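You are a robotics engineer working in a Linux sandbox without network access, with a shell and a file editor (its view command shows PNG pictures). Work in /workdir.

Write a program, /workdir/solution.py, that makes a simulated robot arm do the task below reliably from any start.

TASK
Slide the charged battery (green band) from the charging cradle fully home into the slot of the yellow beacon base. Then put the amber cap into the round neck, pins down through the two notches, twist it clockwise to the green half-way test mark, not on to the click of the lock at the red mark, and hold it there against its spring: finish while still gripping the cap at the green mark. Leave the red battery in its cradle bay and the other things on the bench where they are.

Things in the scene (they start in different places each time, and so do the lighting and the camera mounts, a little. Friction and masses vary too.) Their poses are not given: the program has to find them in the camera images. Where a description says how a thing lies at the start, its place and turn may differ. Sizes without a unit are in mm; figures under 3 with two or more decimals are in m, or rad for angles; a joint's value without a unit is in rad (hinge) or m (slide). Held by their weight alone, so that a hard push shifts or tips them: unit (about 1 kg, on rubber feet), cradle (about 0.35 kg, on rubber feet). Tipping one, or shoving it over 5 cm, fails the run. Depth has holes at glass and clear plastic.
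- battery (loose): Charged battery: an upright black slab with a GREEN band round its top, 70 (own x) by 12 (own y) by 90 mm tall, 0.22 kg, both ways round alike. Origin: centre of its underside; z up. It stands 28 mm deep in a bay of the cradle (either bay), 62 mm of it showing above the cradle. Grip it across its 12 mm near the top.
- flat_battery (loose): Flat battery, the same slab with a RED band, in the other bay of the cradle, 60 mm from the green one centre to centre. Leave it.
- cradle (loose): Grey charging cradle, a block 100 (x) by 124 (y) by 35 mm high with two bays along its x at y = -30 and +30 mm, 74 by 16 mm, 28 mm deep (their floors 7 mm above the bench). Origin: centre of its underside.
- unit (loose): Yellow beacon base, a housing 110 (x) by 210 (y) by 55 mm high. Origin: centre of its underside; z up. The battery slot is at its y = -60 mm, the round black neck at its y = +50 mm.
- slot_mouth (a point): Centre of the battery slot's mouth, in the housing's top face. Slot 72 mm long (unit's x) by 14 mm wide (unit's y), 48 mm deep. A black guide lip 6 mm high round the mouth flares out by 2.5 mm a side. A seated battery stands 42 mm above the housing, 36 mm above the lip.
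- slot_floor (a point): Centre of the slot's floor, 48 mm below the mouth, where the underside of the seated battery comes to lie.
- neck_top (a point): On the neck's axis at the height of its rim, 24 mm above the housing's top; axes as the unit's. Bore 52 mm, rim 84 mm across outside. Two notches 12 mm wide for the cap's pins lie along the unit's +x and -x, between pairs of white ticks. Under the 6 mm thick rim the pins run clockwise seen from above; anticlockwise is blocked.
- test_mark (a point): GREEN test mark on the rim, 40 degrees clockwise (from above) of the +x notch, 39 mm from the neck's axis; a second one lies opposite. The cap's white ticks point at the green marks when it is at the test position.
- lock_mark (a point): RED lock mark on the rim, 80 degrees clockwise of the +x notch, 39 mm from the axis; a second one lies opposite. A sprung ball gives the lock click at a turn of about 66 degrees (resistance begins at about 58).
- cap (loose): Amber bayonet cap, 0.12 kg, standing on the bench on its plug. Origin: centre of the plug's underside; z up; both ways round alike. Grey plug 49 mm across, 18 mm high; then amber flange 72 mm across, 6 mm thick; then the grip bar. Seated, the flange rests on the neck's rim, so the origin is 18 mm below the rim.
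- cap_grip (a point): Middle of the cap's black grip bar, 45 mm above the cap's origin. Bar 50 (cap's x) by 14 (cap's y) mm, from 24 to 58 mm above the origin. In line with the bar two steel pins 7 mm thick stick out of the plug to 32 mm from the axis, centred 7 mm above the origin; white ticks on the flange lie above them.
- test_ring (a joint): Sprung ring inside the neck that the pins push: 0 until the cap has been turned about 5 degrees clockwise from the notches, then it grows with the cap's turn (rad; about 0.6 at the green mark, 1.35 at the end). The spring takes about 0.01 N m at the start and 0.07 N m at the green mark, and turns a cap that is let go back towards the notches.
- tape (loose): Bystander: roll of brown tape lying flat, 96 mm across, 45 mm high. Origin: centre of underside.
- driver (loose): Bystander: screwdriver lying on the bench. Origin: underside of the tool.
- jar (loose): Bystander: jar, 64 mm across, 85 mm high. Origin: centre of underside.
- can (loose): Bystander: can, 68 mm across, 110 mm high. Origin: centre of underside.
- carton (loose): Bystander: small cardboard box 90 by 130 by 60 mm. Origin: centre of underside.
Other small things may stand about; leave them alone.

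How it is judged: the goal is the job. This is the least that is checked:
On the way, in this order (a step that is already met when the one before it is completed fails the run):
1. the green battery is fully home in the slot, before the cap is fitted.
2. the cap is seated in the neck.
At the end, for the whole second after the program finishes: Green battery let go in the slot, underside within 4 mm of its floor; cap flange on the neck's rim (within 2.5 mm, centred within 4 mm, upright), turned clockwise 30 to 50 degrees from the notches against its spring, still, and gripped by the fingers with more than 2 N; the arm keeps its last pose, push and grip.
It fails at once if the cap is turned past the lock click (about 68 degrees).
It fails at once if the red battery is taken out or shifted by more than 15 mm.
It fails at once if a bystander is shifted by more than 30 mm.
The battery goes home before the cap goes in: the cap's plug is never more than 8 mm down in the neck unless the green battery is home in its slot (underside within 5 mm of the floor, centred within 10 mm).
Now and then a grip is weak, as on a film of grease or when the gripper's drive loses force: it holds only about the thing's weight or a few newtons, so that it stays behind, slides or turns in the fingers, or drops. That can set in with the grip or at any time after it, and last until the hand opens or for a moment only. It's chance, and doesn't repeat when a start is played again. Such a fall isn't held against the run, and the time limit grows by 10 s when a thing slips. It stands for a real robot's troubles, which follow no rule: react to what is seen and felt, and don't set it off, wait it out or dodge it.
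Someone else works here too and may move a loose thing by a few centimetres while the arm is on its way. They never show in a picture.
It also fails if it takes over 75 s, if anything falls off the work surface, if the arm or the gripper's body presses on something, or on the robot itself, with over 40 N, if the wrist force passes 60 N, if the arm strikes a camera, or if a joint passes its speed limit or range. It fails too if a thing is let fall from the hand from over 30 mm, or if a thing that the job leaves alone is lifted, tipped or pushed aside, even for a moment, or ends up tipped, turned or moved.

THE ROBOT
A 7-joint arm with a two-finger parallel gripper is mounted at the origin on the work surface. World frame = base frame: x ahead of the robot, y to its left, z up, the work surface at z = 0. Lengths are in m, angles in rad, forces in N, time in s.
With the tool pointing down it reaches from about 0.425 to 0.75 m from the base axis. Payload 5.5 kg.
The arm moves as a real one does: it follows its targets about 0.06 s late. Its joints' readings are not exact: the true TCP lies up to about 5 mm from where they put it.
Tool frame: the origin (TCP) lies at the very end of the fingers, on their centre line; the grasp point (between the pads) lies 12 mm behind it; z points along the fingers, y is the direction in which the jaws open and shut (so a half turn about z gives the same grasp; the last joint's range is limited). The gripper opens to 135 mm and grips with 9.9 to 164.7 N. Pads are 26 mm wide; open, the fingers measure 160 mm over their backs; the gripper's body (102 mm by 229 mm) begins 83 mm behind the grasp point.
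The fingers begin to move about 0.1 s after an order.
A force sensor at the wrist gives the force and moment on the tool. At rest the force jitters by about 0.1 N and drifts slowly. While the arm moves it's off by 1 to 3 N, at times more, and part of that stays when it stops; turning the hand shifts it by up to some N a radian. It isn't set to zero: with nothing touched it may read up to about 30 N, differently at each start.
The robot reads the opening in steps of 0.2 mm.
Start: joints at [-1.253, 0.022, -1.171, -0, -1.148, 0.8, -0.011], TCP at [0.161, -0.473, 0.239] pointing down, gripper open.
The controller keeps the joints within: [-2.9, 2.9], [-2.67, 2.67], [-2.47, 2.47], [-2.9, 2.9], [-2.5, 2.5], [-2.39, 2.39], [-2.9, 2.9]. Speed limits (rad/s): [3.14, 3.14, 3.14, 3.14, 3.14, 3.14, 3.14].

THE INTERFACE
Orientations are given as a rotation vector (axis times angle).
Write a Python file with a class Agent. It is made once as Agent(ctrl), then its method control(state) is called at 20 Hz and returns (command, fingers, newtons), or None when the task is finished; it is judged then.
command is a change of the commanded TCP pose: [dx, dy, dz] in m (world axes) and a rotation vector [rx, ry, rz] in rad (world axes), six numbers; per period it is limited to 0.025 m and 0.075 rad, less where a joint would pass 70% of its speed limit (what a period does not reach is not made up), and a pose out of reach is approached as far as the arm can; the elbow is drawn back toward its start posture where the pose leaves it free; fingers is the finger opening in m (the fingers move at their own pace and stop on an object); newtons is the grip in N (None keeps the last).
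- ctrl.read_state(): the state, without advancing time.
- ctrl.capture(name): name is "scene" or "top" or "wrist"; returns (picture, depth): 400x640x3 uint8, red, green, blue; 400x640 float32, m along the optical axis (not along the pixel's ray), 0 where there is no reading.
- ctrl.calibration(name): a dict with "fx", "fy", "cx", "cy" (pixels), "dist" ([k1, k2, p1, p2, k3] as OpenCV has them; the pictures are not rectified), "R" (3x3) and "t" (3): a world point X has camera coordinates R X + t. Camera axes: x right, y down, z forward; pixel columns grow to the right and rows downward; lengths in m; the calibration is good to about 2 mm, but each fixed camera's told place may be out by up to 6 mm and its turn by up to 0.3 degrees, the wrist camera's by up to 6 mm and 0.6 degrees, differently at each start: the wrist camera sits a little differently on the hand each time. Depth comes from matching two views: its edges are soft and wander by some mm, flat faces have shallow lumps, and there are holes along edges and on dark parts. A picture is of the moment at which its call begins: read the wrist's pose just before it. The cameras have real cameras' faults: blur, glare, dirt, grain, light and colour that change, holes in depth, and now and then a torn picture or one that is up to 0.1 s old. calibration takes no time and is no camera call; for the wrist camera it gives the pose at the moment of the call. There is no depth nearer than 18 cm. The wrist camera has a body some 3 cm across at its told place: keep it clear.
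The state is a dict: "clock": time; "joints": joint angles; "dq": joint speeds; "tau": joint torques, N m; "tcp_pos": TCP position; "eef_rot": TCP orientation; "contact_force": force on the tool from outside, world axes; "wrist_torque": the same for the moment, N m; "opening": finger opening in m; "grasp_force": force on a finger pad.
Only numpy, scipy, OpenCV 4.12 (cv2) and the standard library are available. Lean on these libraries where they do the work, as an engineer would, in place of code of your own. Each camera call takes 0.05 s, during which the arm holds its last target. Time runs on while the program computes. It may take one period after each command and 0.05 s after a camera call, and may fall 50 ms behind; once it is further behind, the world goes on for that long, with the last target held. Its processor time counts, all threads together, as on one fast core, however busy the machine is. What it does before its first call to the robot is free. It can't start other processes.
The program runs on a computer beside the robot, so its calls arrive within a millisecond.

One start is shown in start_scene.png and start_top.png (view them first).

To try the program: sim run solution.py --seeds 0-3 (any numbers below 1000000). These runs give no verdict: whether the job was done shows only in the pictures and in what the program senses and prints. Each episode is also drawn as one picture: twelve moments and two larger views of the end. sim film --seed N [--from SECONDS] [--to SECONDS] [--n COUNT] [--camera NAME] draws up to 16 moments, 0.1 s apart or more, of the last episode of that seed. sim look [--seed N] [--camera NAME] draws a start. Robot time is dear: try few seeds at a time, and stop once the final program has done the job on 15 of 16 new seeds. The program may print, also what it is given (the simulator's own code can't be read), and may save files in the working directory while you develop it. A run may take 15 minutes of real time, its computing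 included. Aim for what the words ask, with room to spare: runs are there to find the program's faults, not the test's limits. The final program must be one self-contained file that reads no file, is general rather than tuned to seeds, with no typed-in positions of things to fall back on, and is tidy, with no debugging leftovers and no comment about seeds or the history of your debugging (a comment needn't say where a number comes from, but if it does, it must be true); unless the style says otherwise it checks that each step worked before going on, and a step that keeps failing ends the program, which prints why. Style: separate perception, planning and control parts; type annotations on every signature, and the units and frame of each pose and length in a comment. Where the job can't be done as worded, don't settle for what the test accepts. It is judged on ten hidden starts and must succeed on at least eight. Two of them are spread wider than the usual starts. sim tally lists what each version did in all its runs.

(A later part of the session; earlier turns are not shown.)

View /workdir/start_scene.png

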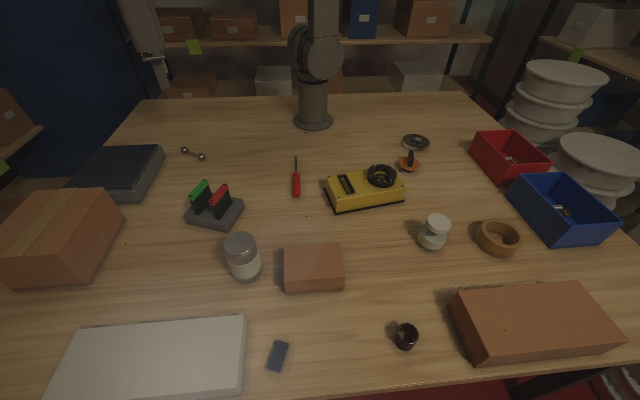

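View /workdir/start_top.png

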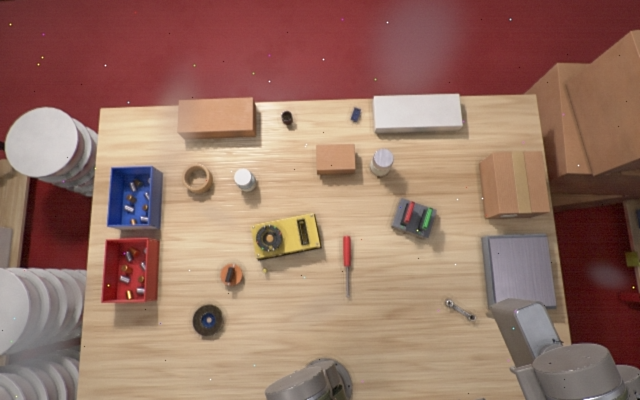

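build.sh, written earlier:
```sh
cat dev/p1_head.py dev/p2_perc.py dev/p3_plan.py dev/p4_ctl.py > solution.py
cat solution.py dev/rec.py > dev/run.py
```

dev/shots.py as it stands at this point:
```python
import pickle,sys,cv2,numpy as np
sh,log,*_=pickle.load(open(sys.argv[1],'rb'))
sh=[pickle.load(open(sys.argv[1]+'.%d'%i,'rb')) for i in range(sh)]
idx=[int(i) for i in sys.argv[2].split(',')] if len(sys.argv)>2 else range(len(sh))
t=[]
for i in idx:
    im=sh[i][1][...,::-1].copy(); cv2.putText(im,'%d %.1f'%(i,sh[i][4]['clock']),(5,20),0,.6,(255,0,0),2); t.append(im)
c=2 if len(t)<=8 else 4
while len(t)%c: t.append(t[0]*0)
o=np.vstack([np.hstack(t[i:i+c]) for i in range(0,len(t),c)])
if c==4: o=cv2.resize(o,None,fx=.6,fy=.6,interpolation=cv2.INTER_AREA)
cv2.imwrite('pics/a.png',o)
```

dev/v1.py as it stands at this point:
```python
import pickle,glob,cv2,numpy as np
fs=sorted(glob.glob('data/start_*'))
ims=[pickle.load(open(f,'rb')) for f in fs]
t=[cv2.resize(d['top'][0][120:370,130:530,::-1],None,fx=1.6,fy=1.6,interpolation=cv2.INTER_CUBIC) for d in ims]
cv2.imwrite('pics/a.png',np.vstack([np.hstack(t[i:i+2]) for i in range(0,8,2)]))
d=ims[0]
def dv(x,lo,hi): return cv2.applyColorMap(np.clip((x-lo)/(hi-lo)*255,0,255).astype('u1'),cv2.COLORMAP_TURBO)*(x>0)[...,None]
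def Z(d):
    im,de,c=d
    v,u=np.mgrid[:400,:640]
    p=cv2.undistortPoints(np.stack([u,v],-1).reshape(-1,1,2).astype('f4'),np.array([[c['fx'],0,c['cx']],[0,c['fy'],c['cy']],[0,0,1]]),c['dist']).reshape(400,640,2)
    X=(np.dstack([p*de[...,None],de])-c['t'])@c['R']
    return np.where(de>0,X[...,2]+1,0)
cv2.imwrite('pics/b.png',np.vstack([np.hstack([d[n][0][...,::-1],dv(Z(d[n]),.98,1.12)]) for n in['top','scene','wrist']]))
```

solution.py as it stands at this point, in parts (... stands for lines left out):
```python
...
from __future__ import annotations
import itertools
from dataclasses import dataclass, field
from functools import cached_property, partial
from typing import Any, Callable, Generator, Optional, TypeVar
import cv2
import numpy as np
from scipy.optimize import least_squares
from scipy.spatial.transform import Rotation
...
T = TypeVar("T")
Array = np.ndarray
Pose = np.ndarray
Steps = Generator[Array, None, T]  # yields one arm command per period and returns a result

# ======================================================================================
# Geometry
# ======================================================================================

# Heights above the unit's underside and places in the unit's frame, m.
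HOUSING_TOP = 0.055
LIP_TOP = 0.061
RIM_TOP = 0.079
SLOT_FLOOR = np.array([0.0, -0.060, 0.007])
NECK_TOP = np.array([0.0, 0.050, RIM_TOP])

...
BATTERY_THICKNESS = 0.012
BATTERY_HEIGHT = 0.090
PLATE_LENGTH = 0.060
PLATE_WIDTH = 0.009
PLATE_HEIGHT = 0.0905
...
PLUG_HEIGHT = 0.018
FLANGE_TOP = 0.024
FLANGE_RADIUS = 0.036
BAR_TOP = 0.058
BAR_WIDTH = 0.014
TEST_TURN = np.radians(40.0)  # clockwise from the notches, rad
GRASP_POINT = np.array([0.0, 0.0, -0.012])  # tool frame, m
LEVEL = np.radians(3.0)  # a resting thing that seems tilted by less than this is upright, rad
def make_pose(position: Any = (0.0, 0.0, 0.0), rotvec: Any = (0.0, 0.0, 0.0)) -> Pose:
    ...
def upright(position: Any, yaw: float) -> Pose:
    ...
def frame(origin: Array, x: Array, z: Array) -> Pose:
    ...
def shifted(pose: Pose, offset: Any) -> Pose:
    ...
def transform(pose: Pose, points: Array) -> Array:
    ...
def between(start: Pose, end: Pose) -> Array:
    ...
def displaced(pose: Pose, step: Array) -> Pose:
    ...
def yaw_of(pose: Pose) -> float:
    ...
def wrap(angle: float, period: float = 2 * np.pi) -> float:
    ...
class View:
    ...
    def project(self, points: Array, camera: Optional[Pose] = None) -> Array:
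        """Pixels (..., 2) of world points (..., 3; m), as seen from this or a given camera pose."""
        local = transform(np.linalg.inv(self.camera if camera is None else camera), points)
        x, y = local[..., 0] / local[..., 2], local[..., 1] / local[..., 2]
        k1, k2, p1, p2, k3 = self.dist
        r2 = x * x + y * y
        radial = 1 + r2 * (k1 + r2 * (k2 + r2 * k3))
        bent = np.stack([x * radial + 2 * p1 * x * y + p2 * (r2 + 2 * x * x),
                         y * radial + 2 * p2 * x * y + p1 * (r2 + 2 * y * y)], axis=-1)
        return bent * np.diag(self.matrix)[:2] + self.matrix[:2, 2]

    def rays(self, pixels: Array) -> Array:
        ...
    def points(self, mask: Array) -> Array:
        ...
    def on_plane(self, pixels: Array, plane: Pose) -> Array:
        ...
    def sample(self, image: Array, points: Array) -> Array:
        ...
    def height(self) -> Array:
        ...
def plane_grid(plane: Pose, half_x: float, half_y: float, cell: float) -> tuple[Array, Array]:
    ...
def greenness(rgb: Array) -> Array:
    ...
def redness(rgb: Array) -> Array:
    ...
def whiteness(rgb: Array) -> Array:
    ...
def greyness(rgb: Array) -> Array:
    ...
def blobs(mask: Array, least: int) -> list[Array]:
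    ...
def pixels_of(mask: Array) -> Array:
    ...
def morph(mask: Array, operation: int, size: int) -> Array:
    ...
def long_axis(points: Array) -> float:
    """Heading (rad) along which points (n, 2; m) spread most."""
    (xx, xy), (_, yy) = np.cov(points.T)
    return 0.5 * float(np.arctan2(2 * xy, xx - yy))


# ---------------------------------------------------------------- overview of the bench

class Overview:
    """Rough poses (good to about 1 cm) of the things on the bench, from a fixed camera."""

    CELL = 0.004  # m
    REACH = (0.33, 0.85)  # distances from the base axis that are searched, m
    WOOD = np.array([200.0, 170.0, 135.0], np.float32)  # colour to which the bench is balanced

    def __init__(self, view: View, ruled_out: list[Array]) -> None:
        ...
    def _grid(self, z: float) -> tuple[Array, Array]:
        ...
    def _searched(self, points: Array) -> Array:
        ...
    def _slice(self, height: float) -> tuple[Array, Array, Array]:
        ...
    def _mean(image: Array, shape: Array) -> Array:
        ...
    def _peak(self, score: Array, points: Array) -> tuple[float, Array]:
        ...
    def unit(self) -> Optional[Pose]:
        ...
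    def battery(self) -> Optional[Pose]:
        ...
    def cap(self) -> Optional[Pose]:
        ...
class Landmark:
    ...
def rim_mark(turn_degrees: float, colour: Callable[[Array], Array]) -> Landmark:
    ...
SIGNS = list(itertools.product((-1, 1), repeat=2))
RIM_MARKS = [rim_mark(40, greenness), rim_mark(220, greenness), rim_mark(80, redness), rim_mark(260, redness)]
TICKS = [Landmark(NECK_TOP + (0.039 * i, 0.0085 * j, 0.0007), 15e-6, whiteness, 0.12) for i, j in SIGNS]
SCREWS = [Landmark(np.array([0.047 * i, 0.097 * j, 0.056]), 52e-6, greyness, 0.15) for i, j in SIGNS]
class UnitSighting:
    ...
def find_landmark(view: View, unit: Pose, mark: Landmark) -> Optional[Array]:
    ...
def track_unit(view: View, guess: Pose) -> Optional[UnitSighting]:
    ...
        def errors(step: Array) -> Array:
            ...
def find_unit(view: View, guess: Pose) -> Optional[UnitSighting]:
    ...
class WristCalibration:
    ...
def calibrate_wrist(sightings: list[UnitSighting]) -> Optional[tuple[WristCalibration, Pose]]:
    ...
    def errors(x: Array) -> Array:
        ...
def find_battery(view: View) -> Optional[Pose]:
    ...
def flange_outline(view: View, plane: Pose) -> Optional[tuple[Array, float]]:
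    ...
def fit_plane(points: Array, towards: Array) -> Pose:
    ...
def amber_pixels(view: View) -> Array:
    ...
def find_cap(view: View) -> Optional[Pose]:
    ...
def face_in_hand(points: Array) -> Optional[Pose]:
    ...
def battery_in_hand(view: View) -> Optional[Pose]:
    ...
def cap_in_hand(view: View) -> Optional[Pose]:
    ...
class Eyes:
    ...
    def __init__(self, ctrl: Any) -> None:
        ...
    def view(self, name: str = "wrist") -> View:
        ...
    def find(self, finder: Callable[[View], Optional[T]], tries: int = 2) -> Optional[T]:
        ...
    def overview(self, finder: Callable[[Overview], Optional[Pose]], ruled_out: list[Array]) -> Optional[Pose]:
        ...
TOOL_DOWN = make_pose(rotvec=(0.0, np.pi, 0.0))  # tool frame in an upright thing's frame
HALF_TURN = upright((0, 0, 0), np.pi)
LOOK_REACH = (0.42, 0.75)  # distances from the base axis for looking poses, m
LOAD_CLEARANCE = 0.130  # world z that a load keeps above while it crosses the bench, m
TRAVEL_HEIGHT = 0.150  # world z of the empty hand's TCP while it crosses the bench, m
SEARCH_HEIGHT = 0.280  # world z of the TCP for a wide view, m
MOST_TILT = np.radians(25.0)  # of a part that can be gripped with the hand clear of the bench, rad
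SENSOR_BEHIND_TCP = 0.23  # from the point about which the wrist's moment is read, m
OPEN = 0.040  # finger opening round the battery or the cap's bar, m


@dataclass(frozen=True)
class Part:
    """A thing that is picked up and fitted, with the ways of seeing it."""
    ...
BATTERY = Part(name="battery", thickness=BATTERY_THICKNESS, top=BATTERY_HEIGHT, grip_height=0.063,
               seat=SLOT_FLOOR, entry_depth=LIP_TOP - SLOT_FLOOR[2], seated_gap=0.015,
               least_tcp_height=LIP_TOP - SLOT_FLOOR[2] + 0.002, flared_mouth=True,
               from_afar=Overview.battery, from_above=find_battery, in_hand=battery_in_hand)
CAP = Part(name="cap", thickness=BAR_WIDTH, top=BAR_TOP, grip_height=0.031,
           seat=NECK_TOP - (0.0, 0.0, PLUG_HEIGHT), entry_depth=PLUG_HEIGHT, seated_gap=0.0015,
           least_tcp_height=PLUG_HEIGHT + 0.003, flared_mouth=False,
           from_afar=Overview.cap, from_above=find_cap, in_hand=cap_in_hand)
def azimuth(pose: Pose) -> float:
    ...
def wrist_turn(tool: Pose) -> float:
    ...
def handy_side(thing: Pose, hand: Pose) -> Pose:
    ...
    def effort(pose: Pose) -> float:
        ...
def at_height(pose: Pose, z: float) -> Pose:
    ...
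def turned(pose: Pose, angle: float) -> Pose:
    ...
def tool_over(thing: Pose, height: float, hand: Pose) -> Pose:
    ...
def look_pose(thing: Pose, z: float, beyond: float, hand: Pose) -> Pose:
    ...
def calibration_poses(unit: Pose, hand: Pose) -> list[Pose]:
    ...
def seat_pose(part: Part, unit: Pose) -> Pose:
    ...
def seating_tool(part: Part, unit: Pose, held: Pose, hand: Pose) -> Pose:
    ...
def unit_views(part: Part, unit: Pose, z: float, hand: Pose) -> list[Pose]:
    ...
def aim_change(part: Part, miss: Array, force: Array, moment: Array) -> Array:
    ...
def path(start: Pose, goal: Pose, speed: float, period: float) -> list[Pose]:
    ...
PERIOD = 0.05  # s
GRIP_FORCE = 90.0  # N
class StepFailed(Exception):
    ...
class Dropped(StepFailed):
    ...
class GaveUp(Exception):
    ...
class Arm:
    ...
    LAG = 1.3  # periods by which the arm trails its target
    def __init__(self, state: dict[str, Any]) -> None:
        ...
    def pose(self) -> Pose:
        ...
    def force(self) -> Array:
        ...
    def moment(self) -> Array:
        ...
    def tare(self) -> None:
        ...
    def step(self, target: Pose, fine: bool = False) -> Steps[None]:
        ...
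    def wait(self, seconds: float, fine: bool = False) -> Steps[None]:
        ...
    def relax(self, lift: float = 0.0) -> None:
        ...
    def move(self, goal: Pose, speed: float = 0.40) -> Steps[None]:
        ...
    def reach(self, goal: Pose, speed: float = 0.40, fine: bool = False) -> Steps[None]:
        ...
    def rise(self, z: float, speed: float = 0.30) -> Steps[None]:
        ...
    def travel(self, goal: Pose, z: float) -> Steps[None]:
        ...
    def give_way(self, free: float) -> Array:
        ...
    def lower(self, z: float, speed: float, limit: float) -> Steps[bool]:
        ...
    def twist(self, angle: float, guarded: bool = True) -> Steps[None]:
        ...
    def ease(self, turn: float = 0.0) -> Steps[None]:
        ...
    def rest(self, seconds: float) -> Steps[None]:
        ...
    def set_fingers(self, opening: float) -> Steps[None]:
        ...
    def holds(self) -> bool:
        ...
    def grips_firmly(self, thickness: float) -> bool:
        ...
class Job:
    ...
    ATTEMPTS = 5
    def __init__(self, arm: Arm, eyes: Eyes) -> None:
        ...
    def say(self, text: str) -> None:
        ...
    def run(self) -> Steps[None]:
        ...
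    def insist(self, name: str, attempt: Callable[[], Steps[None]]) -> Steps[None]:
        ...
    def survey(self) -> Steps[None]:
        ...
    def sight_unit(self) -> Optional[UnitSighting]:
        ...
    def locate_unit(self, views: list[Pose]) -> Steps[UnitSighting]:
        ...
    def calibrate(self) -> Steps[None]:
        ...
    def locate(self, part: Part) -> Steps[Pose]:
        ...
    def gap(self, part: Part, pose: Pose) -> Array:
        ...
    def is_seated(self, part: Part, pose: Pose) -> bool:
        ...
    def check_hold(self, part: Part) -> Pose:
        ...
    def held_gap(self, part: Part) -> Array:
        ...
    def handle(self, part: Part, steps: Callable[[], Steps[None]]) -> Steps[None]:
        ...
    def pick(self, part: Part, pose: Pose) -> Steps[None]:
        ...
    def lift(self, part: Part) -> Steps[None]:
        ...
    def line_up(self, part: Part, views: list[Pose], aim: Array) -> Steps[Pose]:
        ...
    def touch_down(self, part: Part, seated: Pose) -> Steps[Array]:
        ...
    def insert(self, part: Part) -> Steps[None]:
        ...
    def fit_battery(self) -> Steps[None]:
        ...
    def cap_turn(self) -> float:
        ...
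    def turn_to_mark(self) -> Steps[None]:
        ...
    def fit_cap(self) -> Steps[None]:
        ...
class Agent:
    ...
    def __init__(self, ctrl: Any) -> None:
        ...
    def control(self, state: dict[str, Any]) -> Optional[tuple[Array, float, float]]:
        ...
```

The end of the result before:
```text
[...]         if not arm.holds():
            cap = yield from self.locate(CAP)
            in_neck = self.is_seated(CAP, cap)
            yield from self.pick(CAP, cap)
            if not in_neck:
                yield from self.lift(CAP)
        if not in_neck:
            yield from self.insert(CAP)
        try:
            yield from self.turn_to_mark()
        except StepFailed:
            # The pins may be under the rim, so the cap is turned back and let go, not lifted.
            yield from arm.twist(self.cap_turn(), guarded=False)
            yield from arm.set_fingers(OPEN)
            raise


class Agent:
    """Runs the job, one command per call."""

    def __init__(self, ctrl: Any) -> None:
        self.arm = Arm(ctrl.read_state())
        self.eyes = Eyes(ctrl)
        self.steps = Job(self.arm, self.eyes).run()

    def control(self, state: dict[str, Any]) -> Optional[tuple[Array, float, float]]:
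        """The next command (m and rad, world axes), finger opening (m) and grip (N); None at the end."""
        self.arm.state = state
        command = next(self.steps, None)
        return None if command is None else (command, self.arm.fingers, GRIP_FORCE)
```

```bash
cd /workdir; python3 - <<'E'
exec(open('dev/ed.py').read())
cut(P2,'        local = transform(np.linalg.inv(self.camera if','    def rays(','''        local = transform(np.linalg.inv(self.camera if camera is None else camera), points)
        pixels, _ = cv2.projectPoints(local.reshape(-1, 3), np.zeros(3), np.zeros(3), self.matrix, self.dist)
        return pixels.reshape(*points.shape[:-1], 2)

''')
sub(P2,'"""Rough poses (good to about 1 cm) of','"""Rough poses (good to a cm or two) of')
sub(P1,"# Heights above the unit's underside and places in the unit's frame, m.","# Unit, in its own frame, m.")
sub(P3,"# from the point about which the wrist's moment is read, m","# from the TCP up to the point about which the wrist's moment is read, m")
E
sh dev/build.sh; python3 -m pyflakes solution.py 2>&1 | head; sed -n 325,400p solution.py | head -5; sed -n '/^# Control/,/def rest/p' solution.py; sim run solution.py --seeds 1000-1007 | cut -c1-250 | grep -v -e printed
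```

```text

def rim_mark(turn_degrees: float, colour: Callable[[Array], Array]) -> Landmark:
    """The square mark so many degrees clockwise of the +x notch."""
    turn = np.radians(turn_degrees)
    return Landmark(NECK_TOP + (0.039 * np.cos(turn), -0.039 * np.sin(turn), 0.0007), 25e-6, colour, 0.12)
# Control
# ======================================================================================

PERIOD = 0.05  # s
GRIP_FORCE = 90.0  # N


class StepFailed(Exception):
    """A step did not work; it may be tried again."""


class Dropped(StepFailed):
    """The load is no longer held as it should be."""


class GaveUp(Exception):
    """A step keeps failing."""


class Arm:
    """Motions of the arm and the fingers.  Each is a generator of one command per period."""

    LAG = 1.3  # periods by which the arm trails its target

    def __init__(self, state: dict[str, Any]) -> None:
        self.state = state
        self.target = self.pose  # where the TCP is meant to be
        self.commanded = self.pose  # what the robot was told: the target and the trim
        self.trim = np.zeros(6)  # m and rad, world axes
        self.last_step = np.zeros(6)  # m and rad, world axes
        self.fingers = float(state["opening"])  # m
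        self.zero_force = np.array(state["contact_force"])  # N, world axes
        self.zero_torque = np.array(state["wrist_torque"])  # N m, world axes

    @property
    def pose(self) -> Pose:
        """The TCP's pose as the joints read it."""
        return make_pose(self.state["tcp_pos"], self.state["eef_rot"])

    @property
    def force(self) -> Array:
        """Force on the tool since the last taring, N, world axes."""
        return self.state["contact_force"] - self.zero_force

    @property
    def moment(self) -> Array:
        """Moment on the tool since the last taring, N m, world axes."""
        return self.state["wrist_torque"] - self.zero_torque

    def tare(self) -> None:
        """Take the present wrist readings as those of no contact."""
        self.zero_force = np.array(self.state["contact_force"])
        self.zero_torque = np.array(self.state["wrist_torque"])

    def step(self, target: Pose, fine: bool = False) -> Steps[None]:
        """One period towards a target.

        Joint friction leaves errors of a mm or two, which a fine step trims.  The trim is
        proportional only: an integrating one hunts against the friction.
        """
        error = between(self.pose, self.target) - self.LAG * self.last_step
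        self.trim += 0.5 * (fine * np.clip(error, -0.003, 0.003) - self.trim)
        self.last_step, self.target = between(self.target, target), target
        previous, self.commanded = self.commanded, displaced(target, self.trim)
        yield between(previous, self.commanded)

    def wait(self, seconds: float, fine: bool = False) -> Steps[None]:
        """Hold the target."""
        for _ in range(round(seconds / PERIOD)):
            yield from self.step(self.target, fine)

    def relax(self, lift: float = 0.0) -> None:
        """Stop pushing: aim at where the hand is, or a little above it (m)."""
        self.target = shifted(self.pose, (0.0, 0.0, lift))
        self.trim, self.last_step = np.zeros(6), np.zeros(6)

    def move(self, goal: Pose, speed: float = 0.40) -> Steps[None]:
        """Move through free space (top speed in m/s), stopping if something is in the way."""
        loaded = self.holds()
        for pose in path(self.target, goal, speed, PERIOD):
            yield from self.step(pose)
            if np.linalg.norm(self.force) > 25 and self.force @ self.last_step[:3] < 0:
                self.relax(0.002)
                yield from self.wait(0.2)
                raise StepFailed("the hand met something on its way")
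            if loaded and not self.holds():
                raise Dropped("it left the fingers on the way")

    def reach(self, goal: Pose, speed: float = 0.40, fine: bool = False) -> Steps[None]:
        """Move, come to rest, and make up what the robot's limits cut from the commands."""
        for _ in range(2):
            yield from self.move(goal, speed)
            yield from self.wait(0.1)
            for seconds in (0.15, 0.25, 0.25):
                yield from self.wait(seconds, fine)
                error = between(self.pose, self.commanded)
                if np.linalg.norm(error[:3]) < 0.003 and np.linalg.norm(error[3:]) < 0.015:
                    return
            self.relax()
            self.commanded = self.target

    def rise(self, z: float, speed: float = 0.30) -> Steps[None]:
        """Move straight up to a world z (m), unless the hand is higher already."""
        if self.target[2, 3] < z - 0.002:
            yield from self.move(at_height(self.target, z), speed)

    def travel(self, goal: Pose, z: float) -> Steps[None]:
        """Reach a goal; a long way across, or a way up, starts with a straight rise to world z (m)."""
        far = np.linalg.norm(between(self.target, goal)[:2]) > 0.06
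        if far or self.target[2, 3] < goal[2, 3] - 0.02:
            yield from self.rise(z)
        if far and goal[2, 3] < z - 0.002:
            yield from self.move(at_height(goal, z))
        yield from self.reach(goal)

    def give_way(self, free: float) -> Array:
        """The shift for one period (m, world axes) that eases a sideways force of over free (N)."""
        sideways = self.force * (1, 1, 0)
        size = float(np.linalg.norm(sideways))
        return sideways / max(size, 1e-6) * np.clip(0.00005 * (size - free), 0.0, 0.0003)

    def lower(self, z: float, speed: float, limit: float) -> Steps[bool]:
        """Go down to world z (m) at a steady speed (m/s); True if a force of limit (N) stopped it."""
        while self.target[2, 3] > z + 1e-6:
            drop = min(speed * PERIOD, self.target[2, 3] - z)
            yield from self.step(shifted(self.target, self.give_way(2.5) - (0.0, 0.0, drop)), fine=True)
            if self.force[2] > limit or np.linalg.norm(self.force[:2]) > 15:
                self.relax()
                return True
        return False

    def twist(self, angle: float, guarded: bool = True) -> Steps[None]:
        """Turn the hand about its own axis, anticlockwise from above (rad), giving way to forces."""
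        count = int(max(abs(angle) / 0.4, 0.3) / PERIOD)
        for share in np.diff(0.5 - 0.5 * np.cos(np.linspace(0, np.pi, count + 1))):
            yield from self.ease(angle * share)
            if guarded and self.moment[2] * -np.sign(angle) > 0.5:
                self.relax()
                raise StepFailed("its turn is blocked")

    def ease(self, turn: float = 0.0) -> Steps[None]:
        """One period in contact: give way to large forces, and turn (rad) with the last joint alone."""
        excess = self.force[2] - np.clip(self.force[2], -4.0, 18.0)
        give = self.give_way(5.0) + (0.0, 0.0, np.clip(0.00002 * excess, -0.0002, 0.0002))
        # The target stays near the hand, or it would run on while friction holds the joints.
        ahead = np.clip(between(self.pose, self.target)[:3] + give, -0.001, 0.001)
        target = self.target @ upright((0, 0, 0), -turn)
        target[:3, 3] = self.pose[:3, 3] + ahead
        yield from self.step(target)

    def rest(self, seconds: float) -> Steps[None]:
seed 1000: ran (34.03 s, 0.78 s of it while the program computed)
  peaks (forces smoothed over 0.04 s; joint_speed as a share of its limit): {'wrist_N': 12.73, 'joint_speed': 0.44}; upsets: ['unit was moved 30 mm at 2.5 s']
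     19.2 s  the battery is home
     32.7 s  holding the cap 39.8 degrees from the notches, 0.5 mm above its seat, with a push of 9 N
seed 1001: ran (33.87 s, 0.53 s of it while the program computed)
  peaks (forces smoothed over 0.04 s; joint_speed as a share of its limit): {'wrist_N': 13.02, 'joint_speed': 0.39}; upsets: ['unit was moved 31 mm at 3.0 s']
     19.6 s  the battery is home
     32.6 s  holding the cap 39.9 degrees from the notches, -0.1 mm above its seat, with a push of 14 N
seed 1002: ran (32.99 s, 0.29 s of it while the program computed)
  peaks (forces smoothed over 0.04 s; joint_speed as a share of its limit): {'wrist_N': 11.31, 'joint_speed': 0.39}
     18.0 s  the battery is home
     31.7 s  holding the cap 40.1 degrees from the notches, 0.6 mm above its seat, with a push of 9 N
seed 1003: ran (35.08 s, 0.28 s of it while the program computed)
  peaks (forces smoothed over 0.04 s; joint_speed as a share of its limit): {'wrist_N': 10.6, 'joint_speed': 0.4}; upsets: ['unit was moved 34 mm at 2.6 s']
     19.9 s  the battery is home
     33.8 s  holding the cap 39.7 degrees from the notches, 0.2 mm above its seat, with a push of 10 N
seed 1004: ran (34.58 s, 0.33 s of it while the program computed)
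  peaks (forces smoothed over 0.04 s; joint_speed as a share of its limit): {'wrist_N': 13.37, 'joint_speed': 0.39}; upsets: ['unit was moved 32 mm at 2.6 s']
     19.8 s  the battery is home
     33.3 s  holding the cap 39.9 degrees from the notches, -0.0 mm above its seat, with a push of 10 N
seed 1005: ran (36.71 s, 0.76 s of it while the program computed)
  peaks (forces smoothed over 0.04 s; joint_speed as a share of its limit): {'wrist_N': 11.97, 'joint_speed': 0.4}
     20.7 s  the battery is home
     35.4 s  holding the cap 39.8 degrees from the notches, 0.3 mm above its seat, with a push of 13 N
seed 1006: ran (34.11 s, 0.51 s of it while the program computed)
  peaks (forces smoothed over 0.04 s; joint_speed as a share of its limit): {'wrist_N': 11.77, 'joint_speed': 0.39}; upsets: ['unit was moved 27 mm at 3.0 s']
     20.5 s  the battery is home
     32.8 s  holding the cap 39.9 degrees from the notches, 0.4 mm above its seat, with a push of 13 N
seed 1007: ran (34.77 s, 0.52 s of it while the program computed)
  peaks (forces smoothed over 0.04 s; joint_speed as a share of its limit): {'wrist_N': 13.29, 'joint_speed': 0.39}; upsets: ['unit was moved 19 mm at 3.1 s']
     21.4 s  the battery is home
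     33.5 s  holding the cap 39.9 degrees from the notches, 0.4 mm above its seat, with a push of 15 N
seed 1000 drawn, picture: /workdir/pics/film_59_1000.png
seed 1001 drawn, picture: /workdir/pics/film_59_1001.png
seed 1002 drawn, picture: /workdir/pics/film_59_1002.png
seed 1003 drawn, picture: /workdir/pics/film_59_1003.png
seed 1004 drawn, picture: /workdir/pics/film_59_1004.png
seed 1005 drawn, picture: /workdir/pics/film_59_1005.png
seed 1006 drawn, picture: /workdir/pics/film_59_1006.png
seed 1007 drawn, picture: /workdir/pics/film_59_1007.png
8 run
```

View /workdir/pics/film_59_1005.png

```bash
cd /workdir; sim run solution.py --seeds 1008-1015 | cut -c1-250 | grep -v -e printed
```

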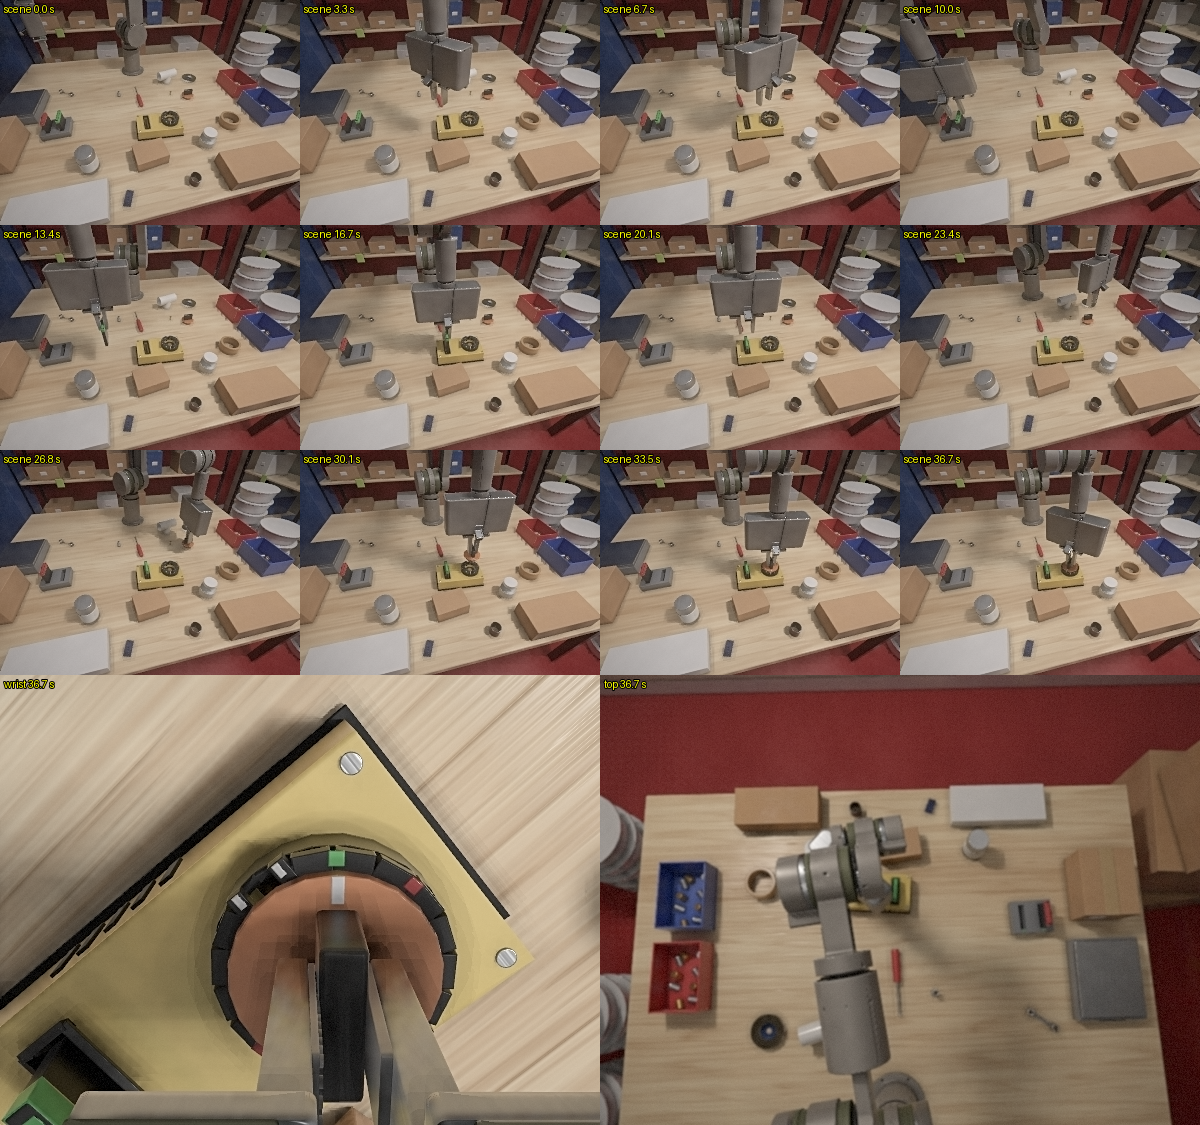

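```text
seed 1008: ran (35.48 s, 0.97 s of it while the program computed)
  peaks (forces smoothed over 0.04 s; joint_speed as a share of its limit): {'wrist_N': 12.42, 'joint_speed': 0.4}; upsets: ['unit was moved 19 mm at 2.8 s']
     20.8 s  the battery is home
     34.2 s  holding the cap 39.9 degrees from the notches, 0.3 mm above its seat, with a push of 11 N
seed 1009: ran (39.79 s, 0.54 s of it while the program computed)
  peaks (forces smoothed over 0.04 s; joint_speed as a share of its limit): {'wrist_N': 11.43, 'joint_speed': 0.41}; upsets: ['unit was moved 32 mm at 3.2 s']
     19.3 s  the battery is home
     25.6 s  cap: it slips in the fingers
     38.5 s  holding the cap 39.7 degrees from the notches, 0.6 mm above its seat, with a push of 13 N
seed 1010: ran (33.23 s, 0.48 s of it while the program computed)
  peaks (forces smoothed over 0.04 s; joint_speed as a share of its limit): {'wrist_N': 11.38, 'joint_speed': 0.39}
     19.5 s  the battery is home
     31.9 s  holding the cap 39.9 degrees from the notches, 0.4 mm above its seat, with a push of 7 N
seed 1011: ran (34.19 s, 0.49 s of it while the program computed)
  peaks (forces smoothed over 0.04 s; joint_speed as a share of its limit): {'wrist_N': 12.2, 'joint_speed': 0.4}; upsets: ['unit was moved 32 mm at 3.3 s']
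     20.3 s  the battery is home
     32.9 s  holding the cap 40.0 degrees from the notches, 0.1 mm above its seat, with a push of 13 N
seed 1012: ran (34.54 s, 0.39 s of it while the program computed)
  peaks (forces smoothed over 0.04 s; joint_speed as a share of its limit): {'wrist_N': 13.83, 'joint_speed': 0.39}
     19.2 s  the battery is home
     33.2 s  holding the cap 39.9 degrees from the notches, 0.3 mm above its seat, with a push of 12 N
seed 1013: ran (33.44 s, 0.44 s of it while the program computed)
  peaks (forces smoothed over 0.04 s; joint_speed as a share of its limit): {'wrist_N': 15.64, 'joint_speed': 0.39}; upsets: ['unit was moved 30 mm at 2.6 s']
     19.6 s  the battery is home
     32.1 s  holding the cap 39.9 degrees from the notches, -0.1 mm above its seat, with a push of 18 N
seed 1014: ran (34.95 s, 0.45 s of it while the program computed)
  peaks (forces smoothed over 0.04 s; joint_speed as a share of its limit): {'wrist_N': 10.73, 'joint_speed': 0.41}
     20.1 s  the battery is home
     33.6 s  holding the cap 40.0 degrees from the notches, -0.1 mm above its seat, with a push of 7 N
seed 1015: ran (37.91 s, 0.41 s of it while the program computed)
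  peaks (forces smoothed over 0.04 s; joint_speed as a share of its limit): {'wrist_N': 11.82, 'joint_speed': 0.41}; upsets: ['unit was moved 29 mm at 2.7 s']
     21.0 s  the battery is home
     36.6 s  holding the cap 39.9 degrees from the notches, -0.2 mm above its seat, with a push of 10 N
seed 1008 drawn, picture: /workdir/pics/film_67_1008.png
seed 1009 drawn, picture: /workdir/pics/film_67_1009.png
seed 1010 drawn, picture: /workdir/pics/film_67_1010.png
seed 1011 drawn, picture: /workdir/pics/film_67_1011.png
seed 1012 drawn, picture: /workdir/pics/film_67_1012.png
seed 1013 drawn, picture: /workdir/pics/film_67_1013.png
seed 1014 drawn, picture: /workdir/pics/film_67_1014.png
seed 1015 drawn, picture: /workdir/pics/film_67_1015.png
8 run
```

```bash
cd /workdir; python3 - <<'E'
import cv2,glob,numpy as np
fs=sorted(glob.glob('pics/film_59_10*')+glob.glob('pics/film_67_10*')); a=[];b=[]
for f in fs:
    im=cv2.imread(f); a.append(cv2.resize(im[675:,:600],(360,270),interpolation=cv2.INTER_AREA))
    b.append(np.hstack([im[60:225,:300],im[510:675,900:]]))
cv2.imwrite('pics/a.png',np.vstack([np.hstack(a[i:i+4]) for i in range(0,16,4)]))
cv2.imwrite('pics/b.png',np.vstack([np.hstack(b[i:i+2]) for i in range(0,16,2)]))
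import ast
t=ast.parse(open('solution.py').read())
print([n.name for n in ast.walk(t) if isinstance(n,ast.FunctionDef) and (n.returns is None or any(x.annotation is None and x.arg!='self' for x in n.args.args))])
E
grep -n -i -e dbg -e seed -e 'open(' solution.py; wc -l solution.py; sim tally | tail -30
```

View /workdir/pics/a.png

View /workdir/pics/b.png

```text
[]
1256 solution.py
versions 1-2: 12 runs
version 3, dev/run0.py: 2 runs, on seeds 0-1; peak wrist force 46 N, highest fall 26 mm, largest shift of a thing to be left alone 0 mm
version 4, dev/run1.py: 2 runs, on seeds 0-1; peak wrist force 3 N, highest fall 0 mm, largest shift of a thing to be left alone 0 mm
version 5, dev/run.py: 4 runs, on seeds 0-3; peak wrist force 30 N, highest fall 0 mm, largest shift of a thing to be left alone 3 mm
version 6, dev/run.py: 8 runs, on seeds 4-11; peak wrist force 33 N, highest fall 0 mm, largest shift of a thing to be left alone 0 mm
version 7, dev/drop_bat.py: 4 runs, on seeds 12-15; peak wrist force 21 N, highest fall 106 mm, largest shift of a thing to be left alone 2 mm
version 8, dev/drop_cap.py: 4 runs, on seeds 8-11; peak wrist force 13 N, highest fall 111 mm, largest shift of a thing to be left alone 10 mm
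version 9, dev/run_fault.py: 4 runs, on seeds 16-19; peak wrist force 40 N, highest fall 0 mm, largest shift of a thing to be left alone 1 mm
version 10, dev/run_fault.py: 3 runs, on seeds 16-18; peak wrist force 52 N, highest fall 0 mm, largest shift of a thing to be left alone 2 mm
version 11, dev/reach.py: 1 runs, on seeds 0; peak wrist force 2 N, highest fall 0 mm, largest shift of a thing to be left alone 0 mm
version 12, dev/run_bias.py: 4 runs, on seeds 16-19; peak wrist force 26 N, highest fall 0 mm, largest shift of a thing to be left alone 1 mm
version 13, dev/run_bias.py: 3 runs, on seeds 17-19; peak wrist force 37 N, highest fall 0 mm, largest shift of a thing to be left alone 0 mm
version 14, solution.py as it stands: 16 runs, on seeds 1000-1015; peak wrist force 16 N, highest fall 0 mm, largest shift of a thing to be left alone 1 mm
```

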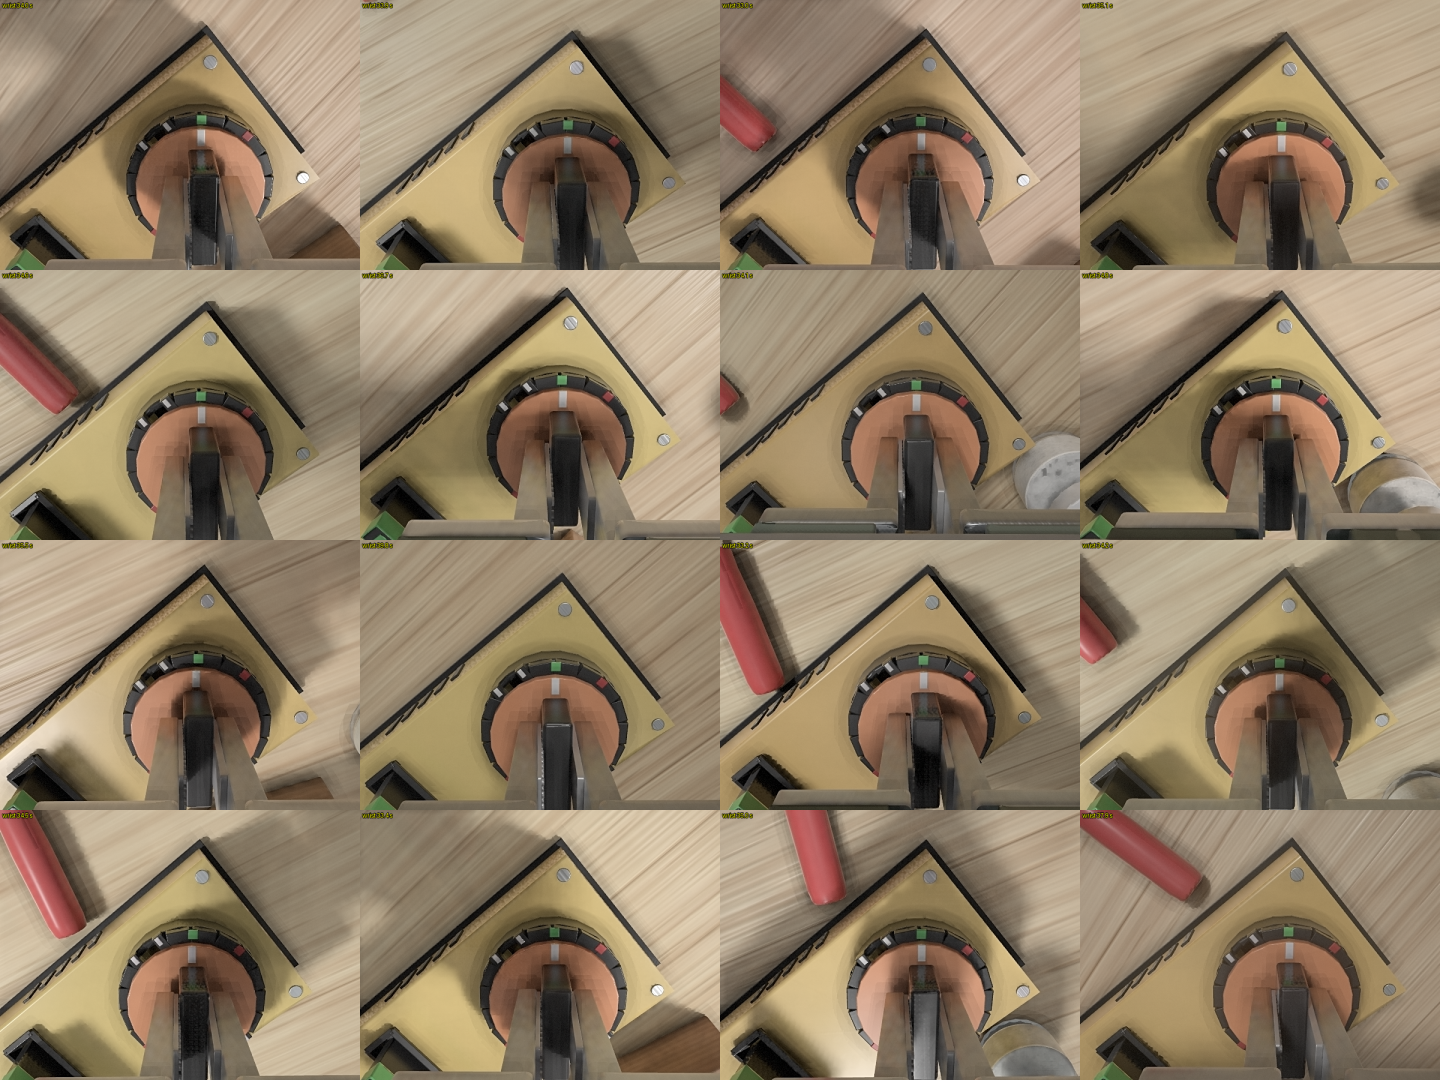

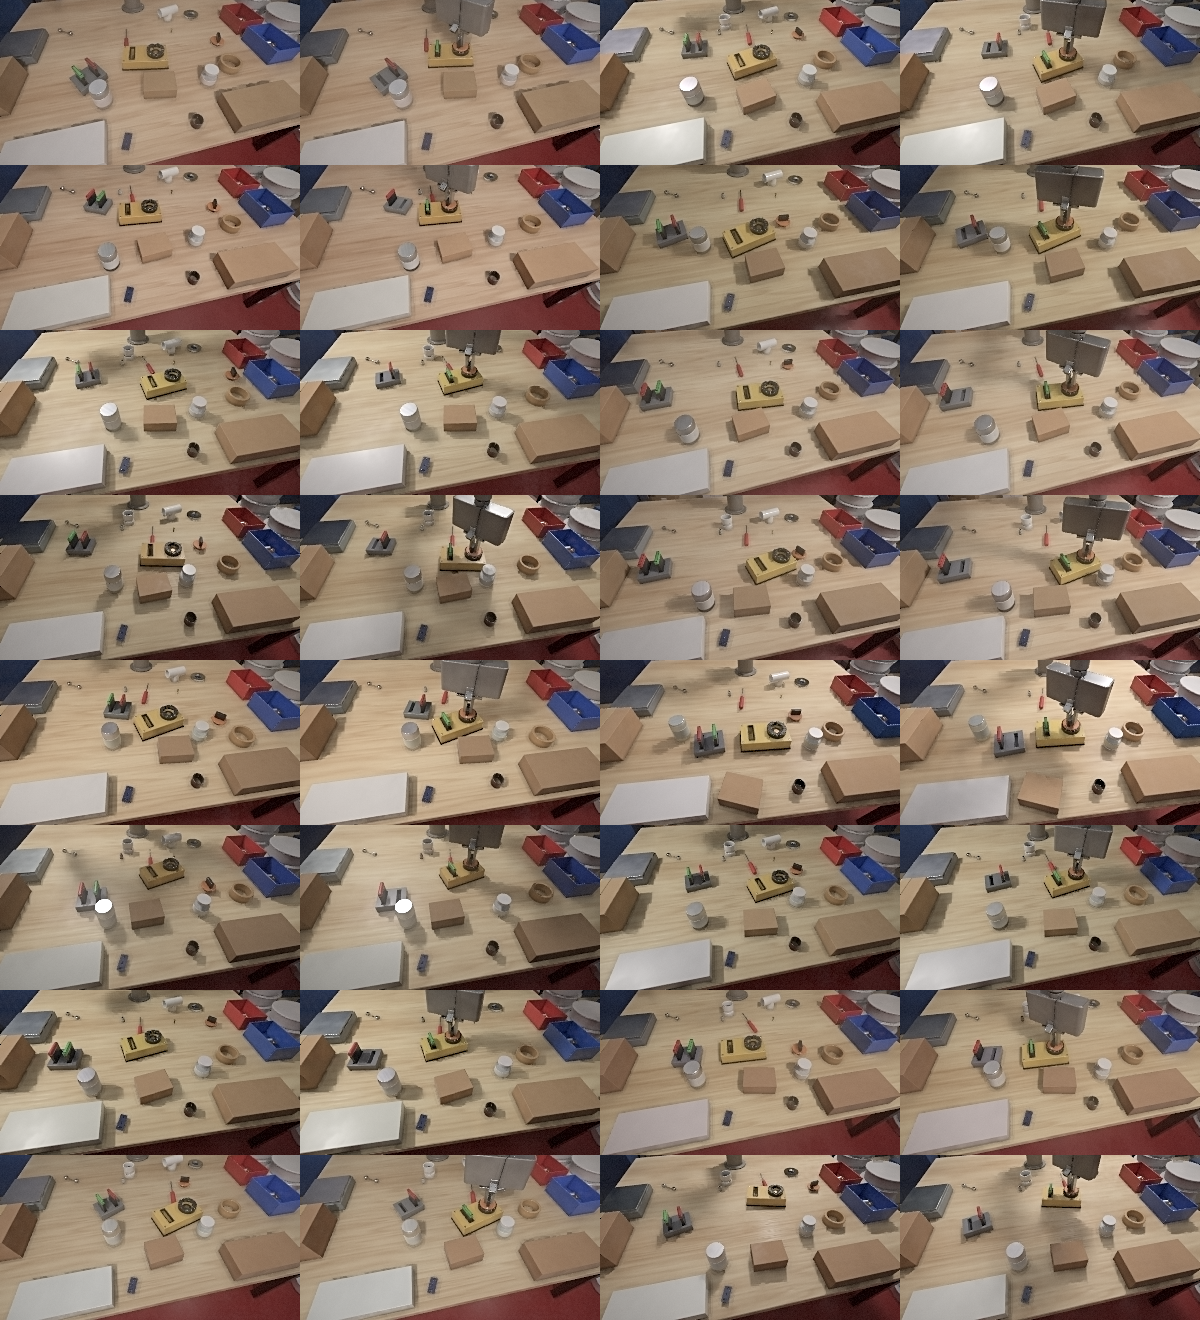

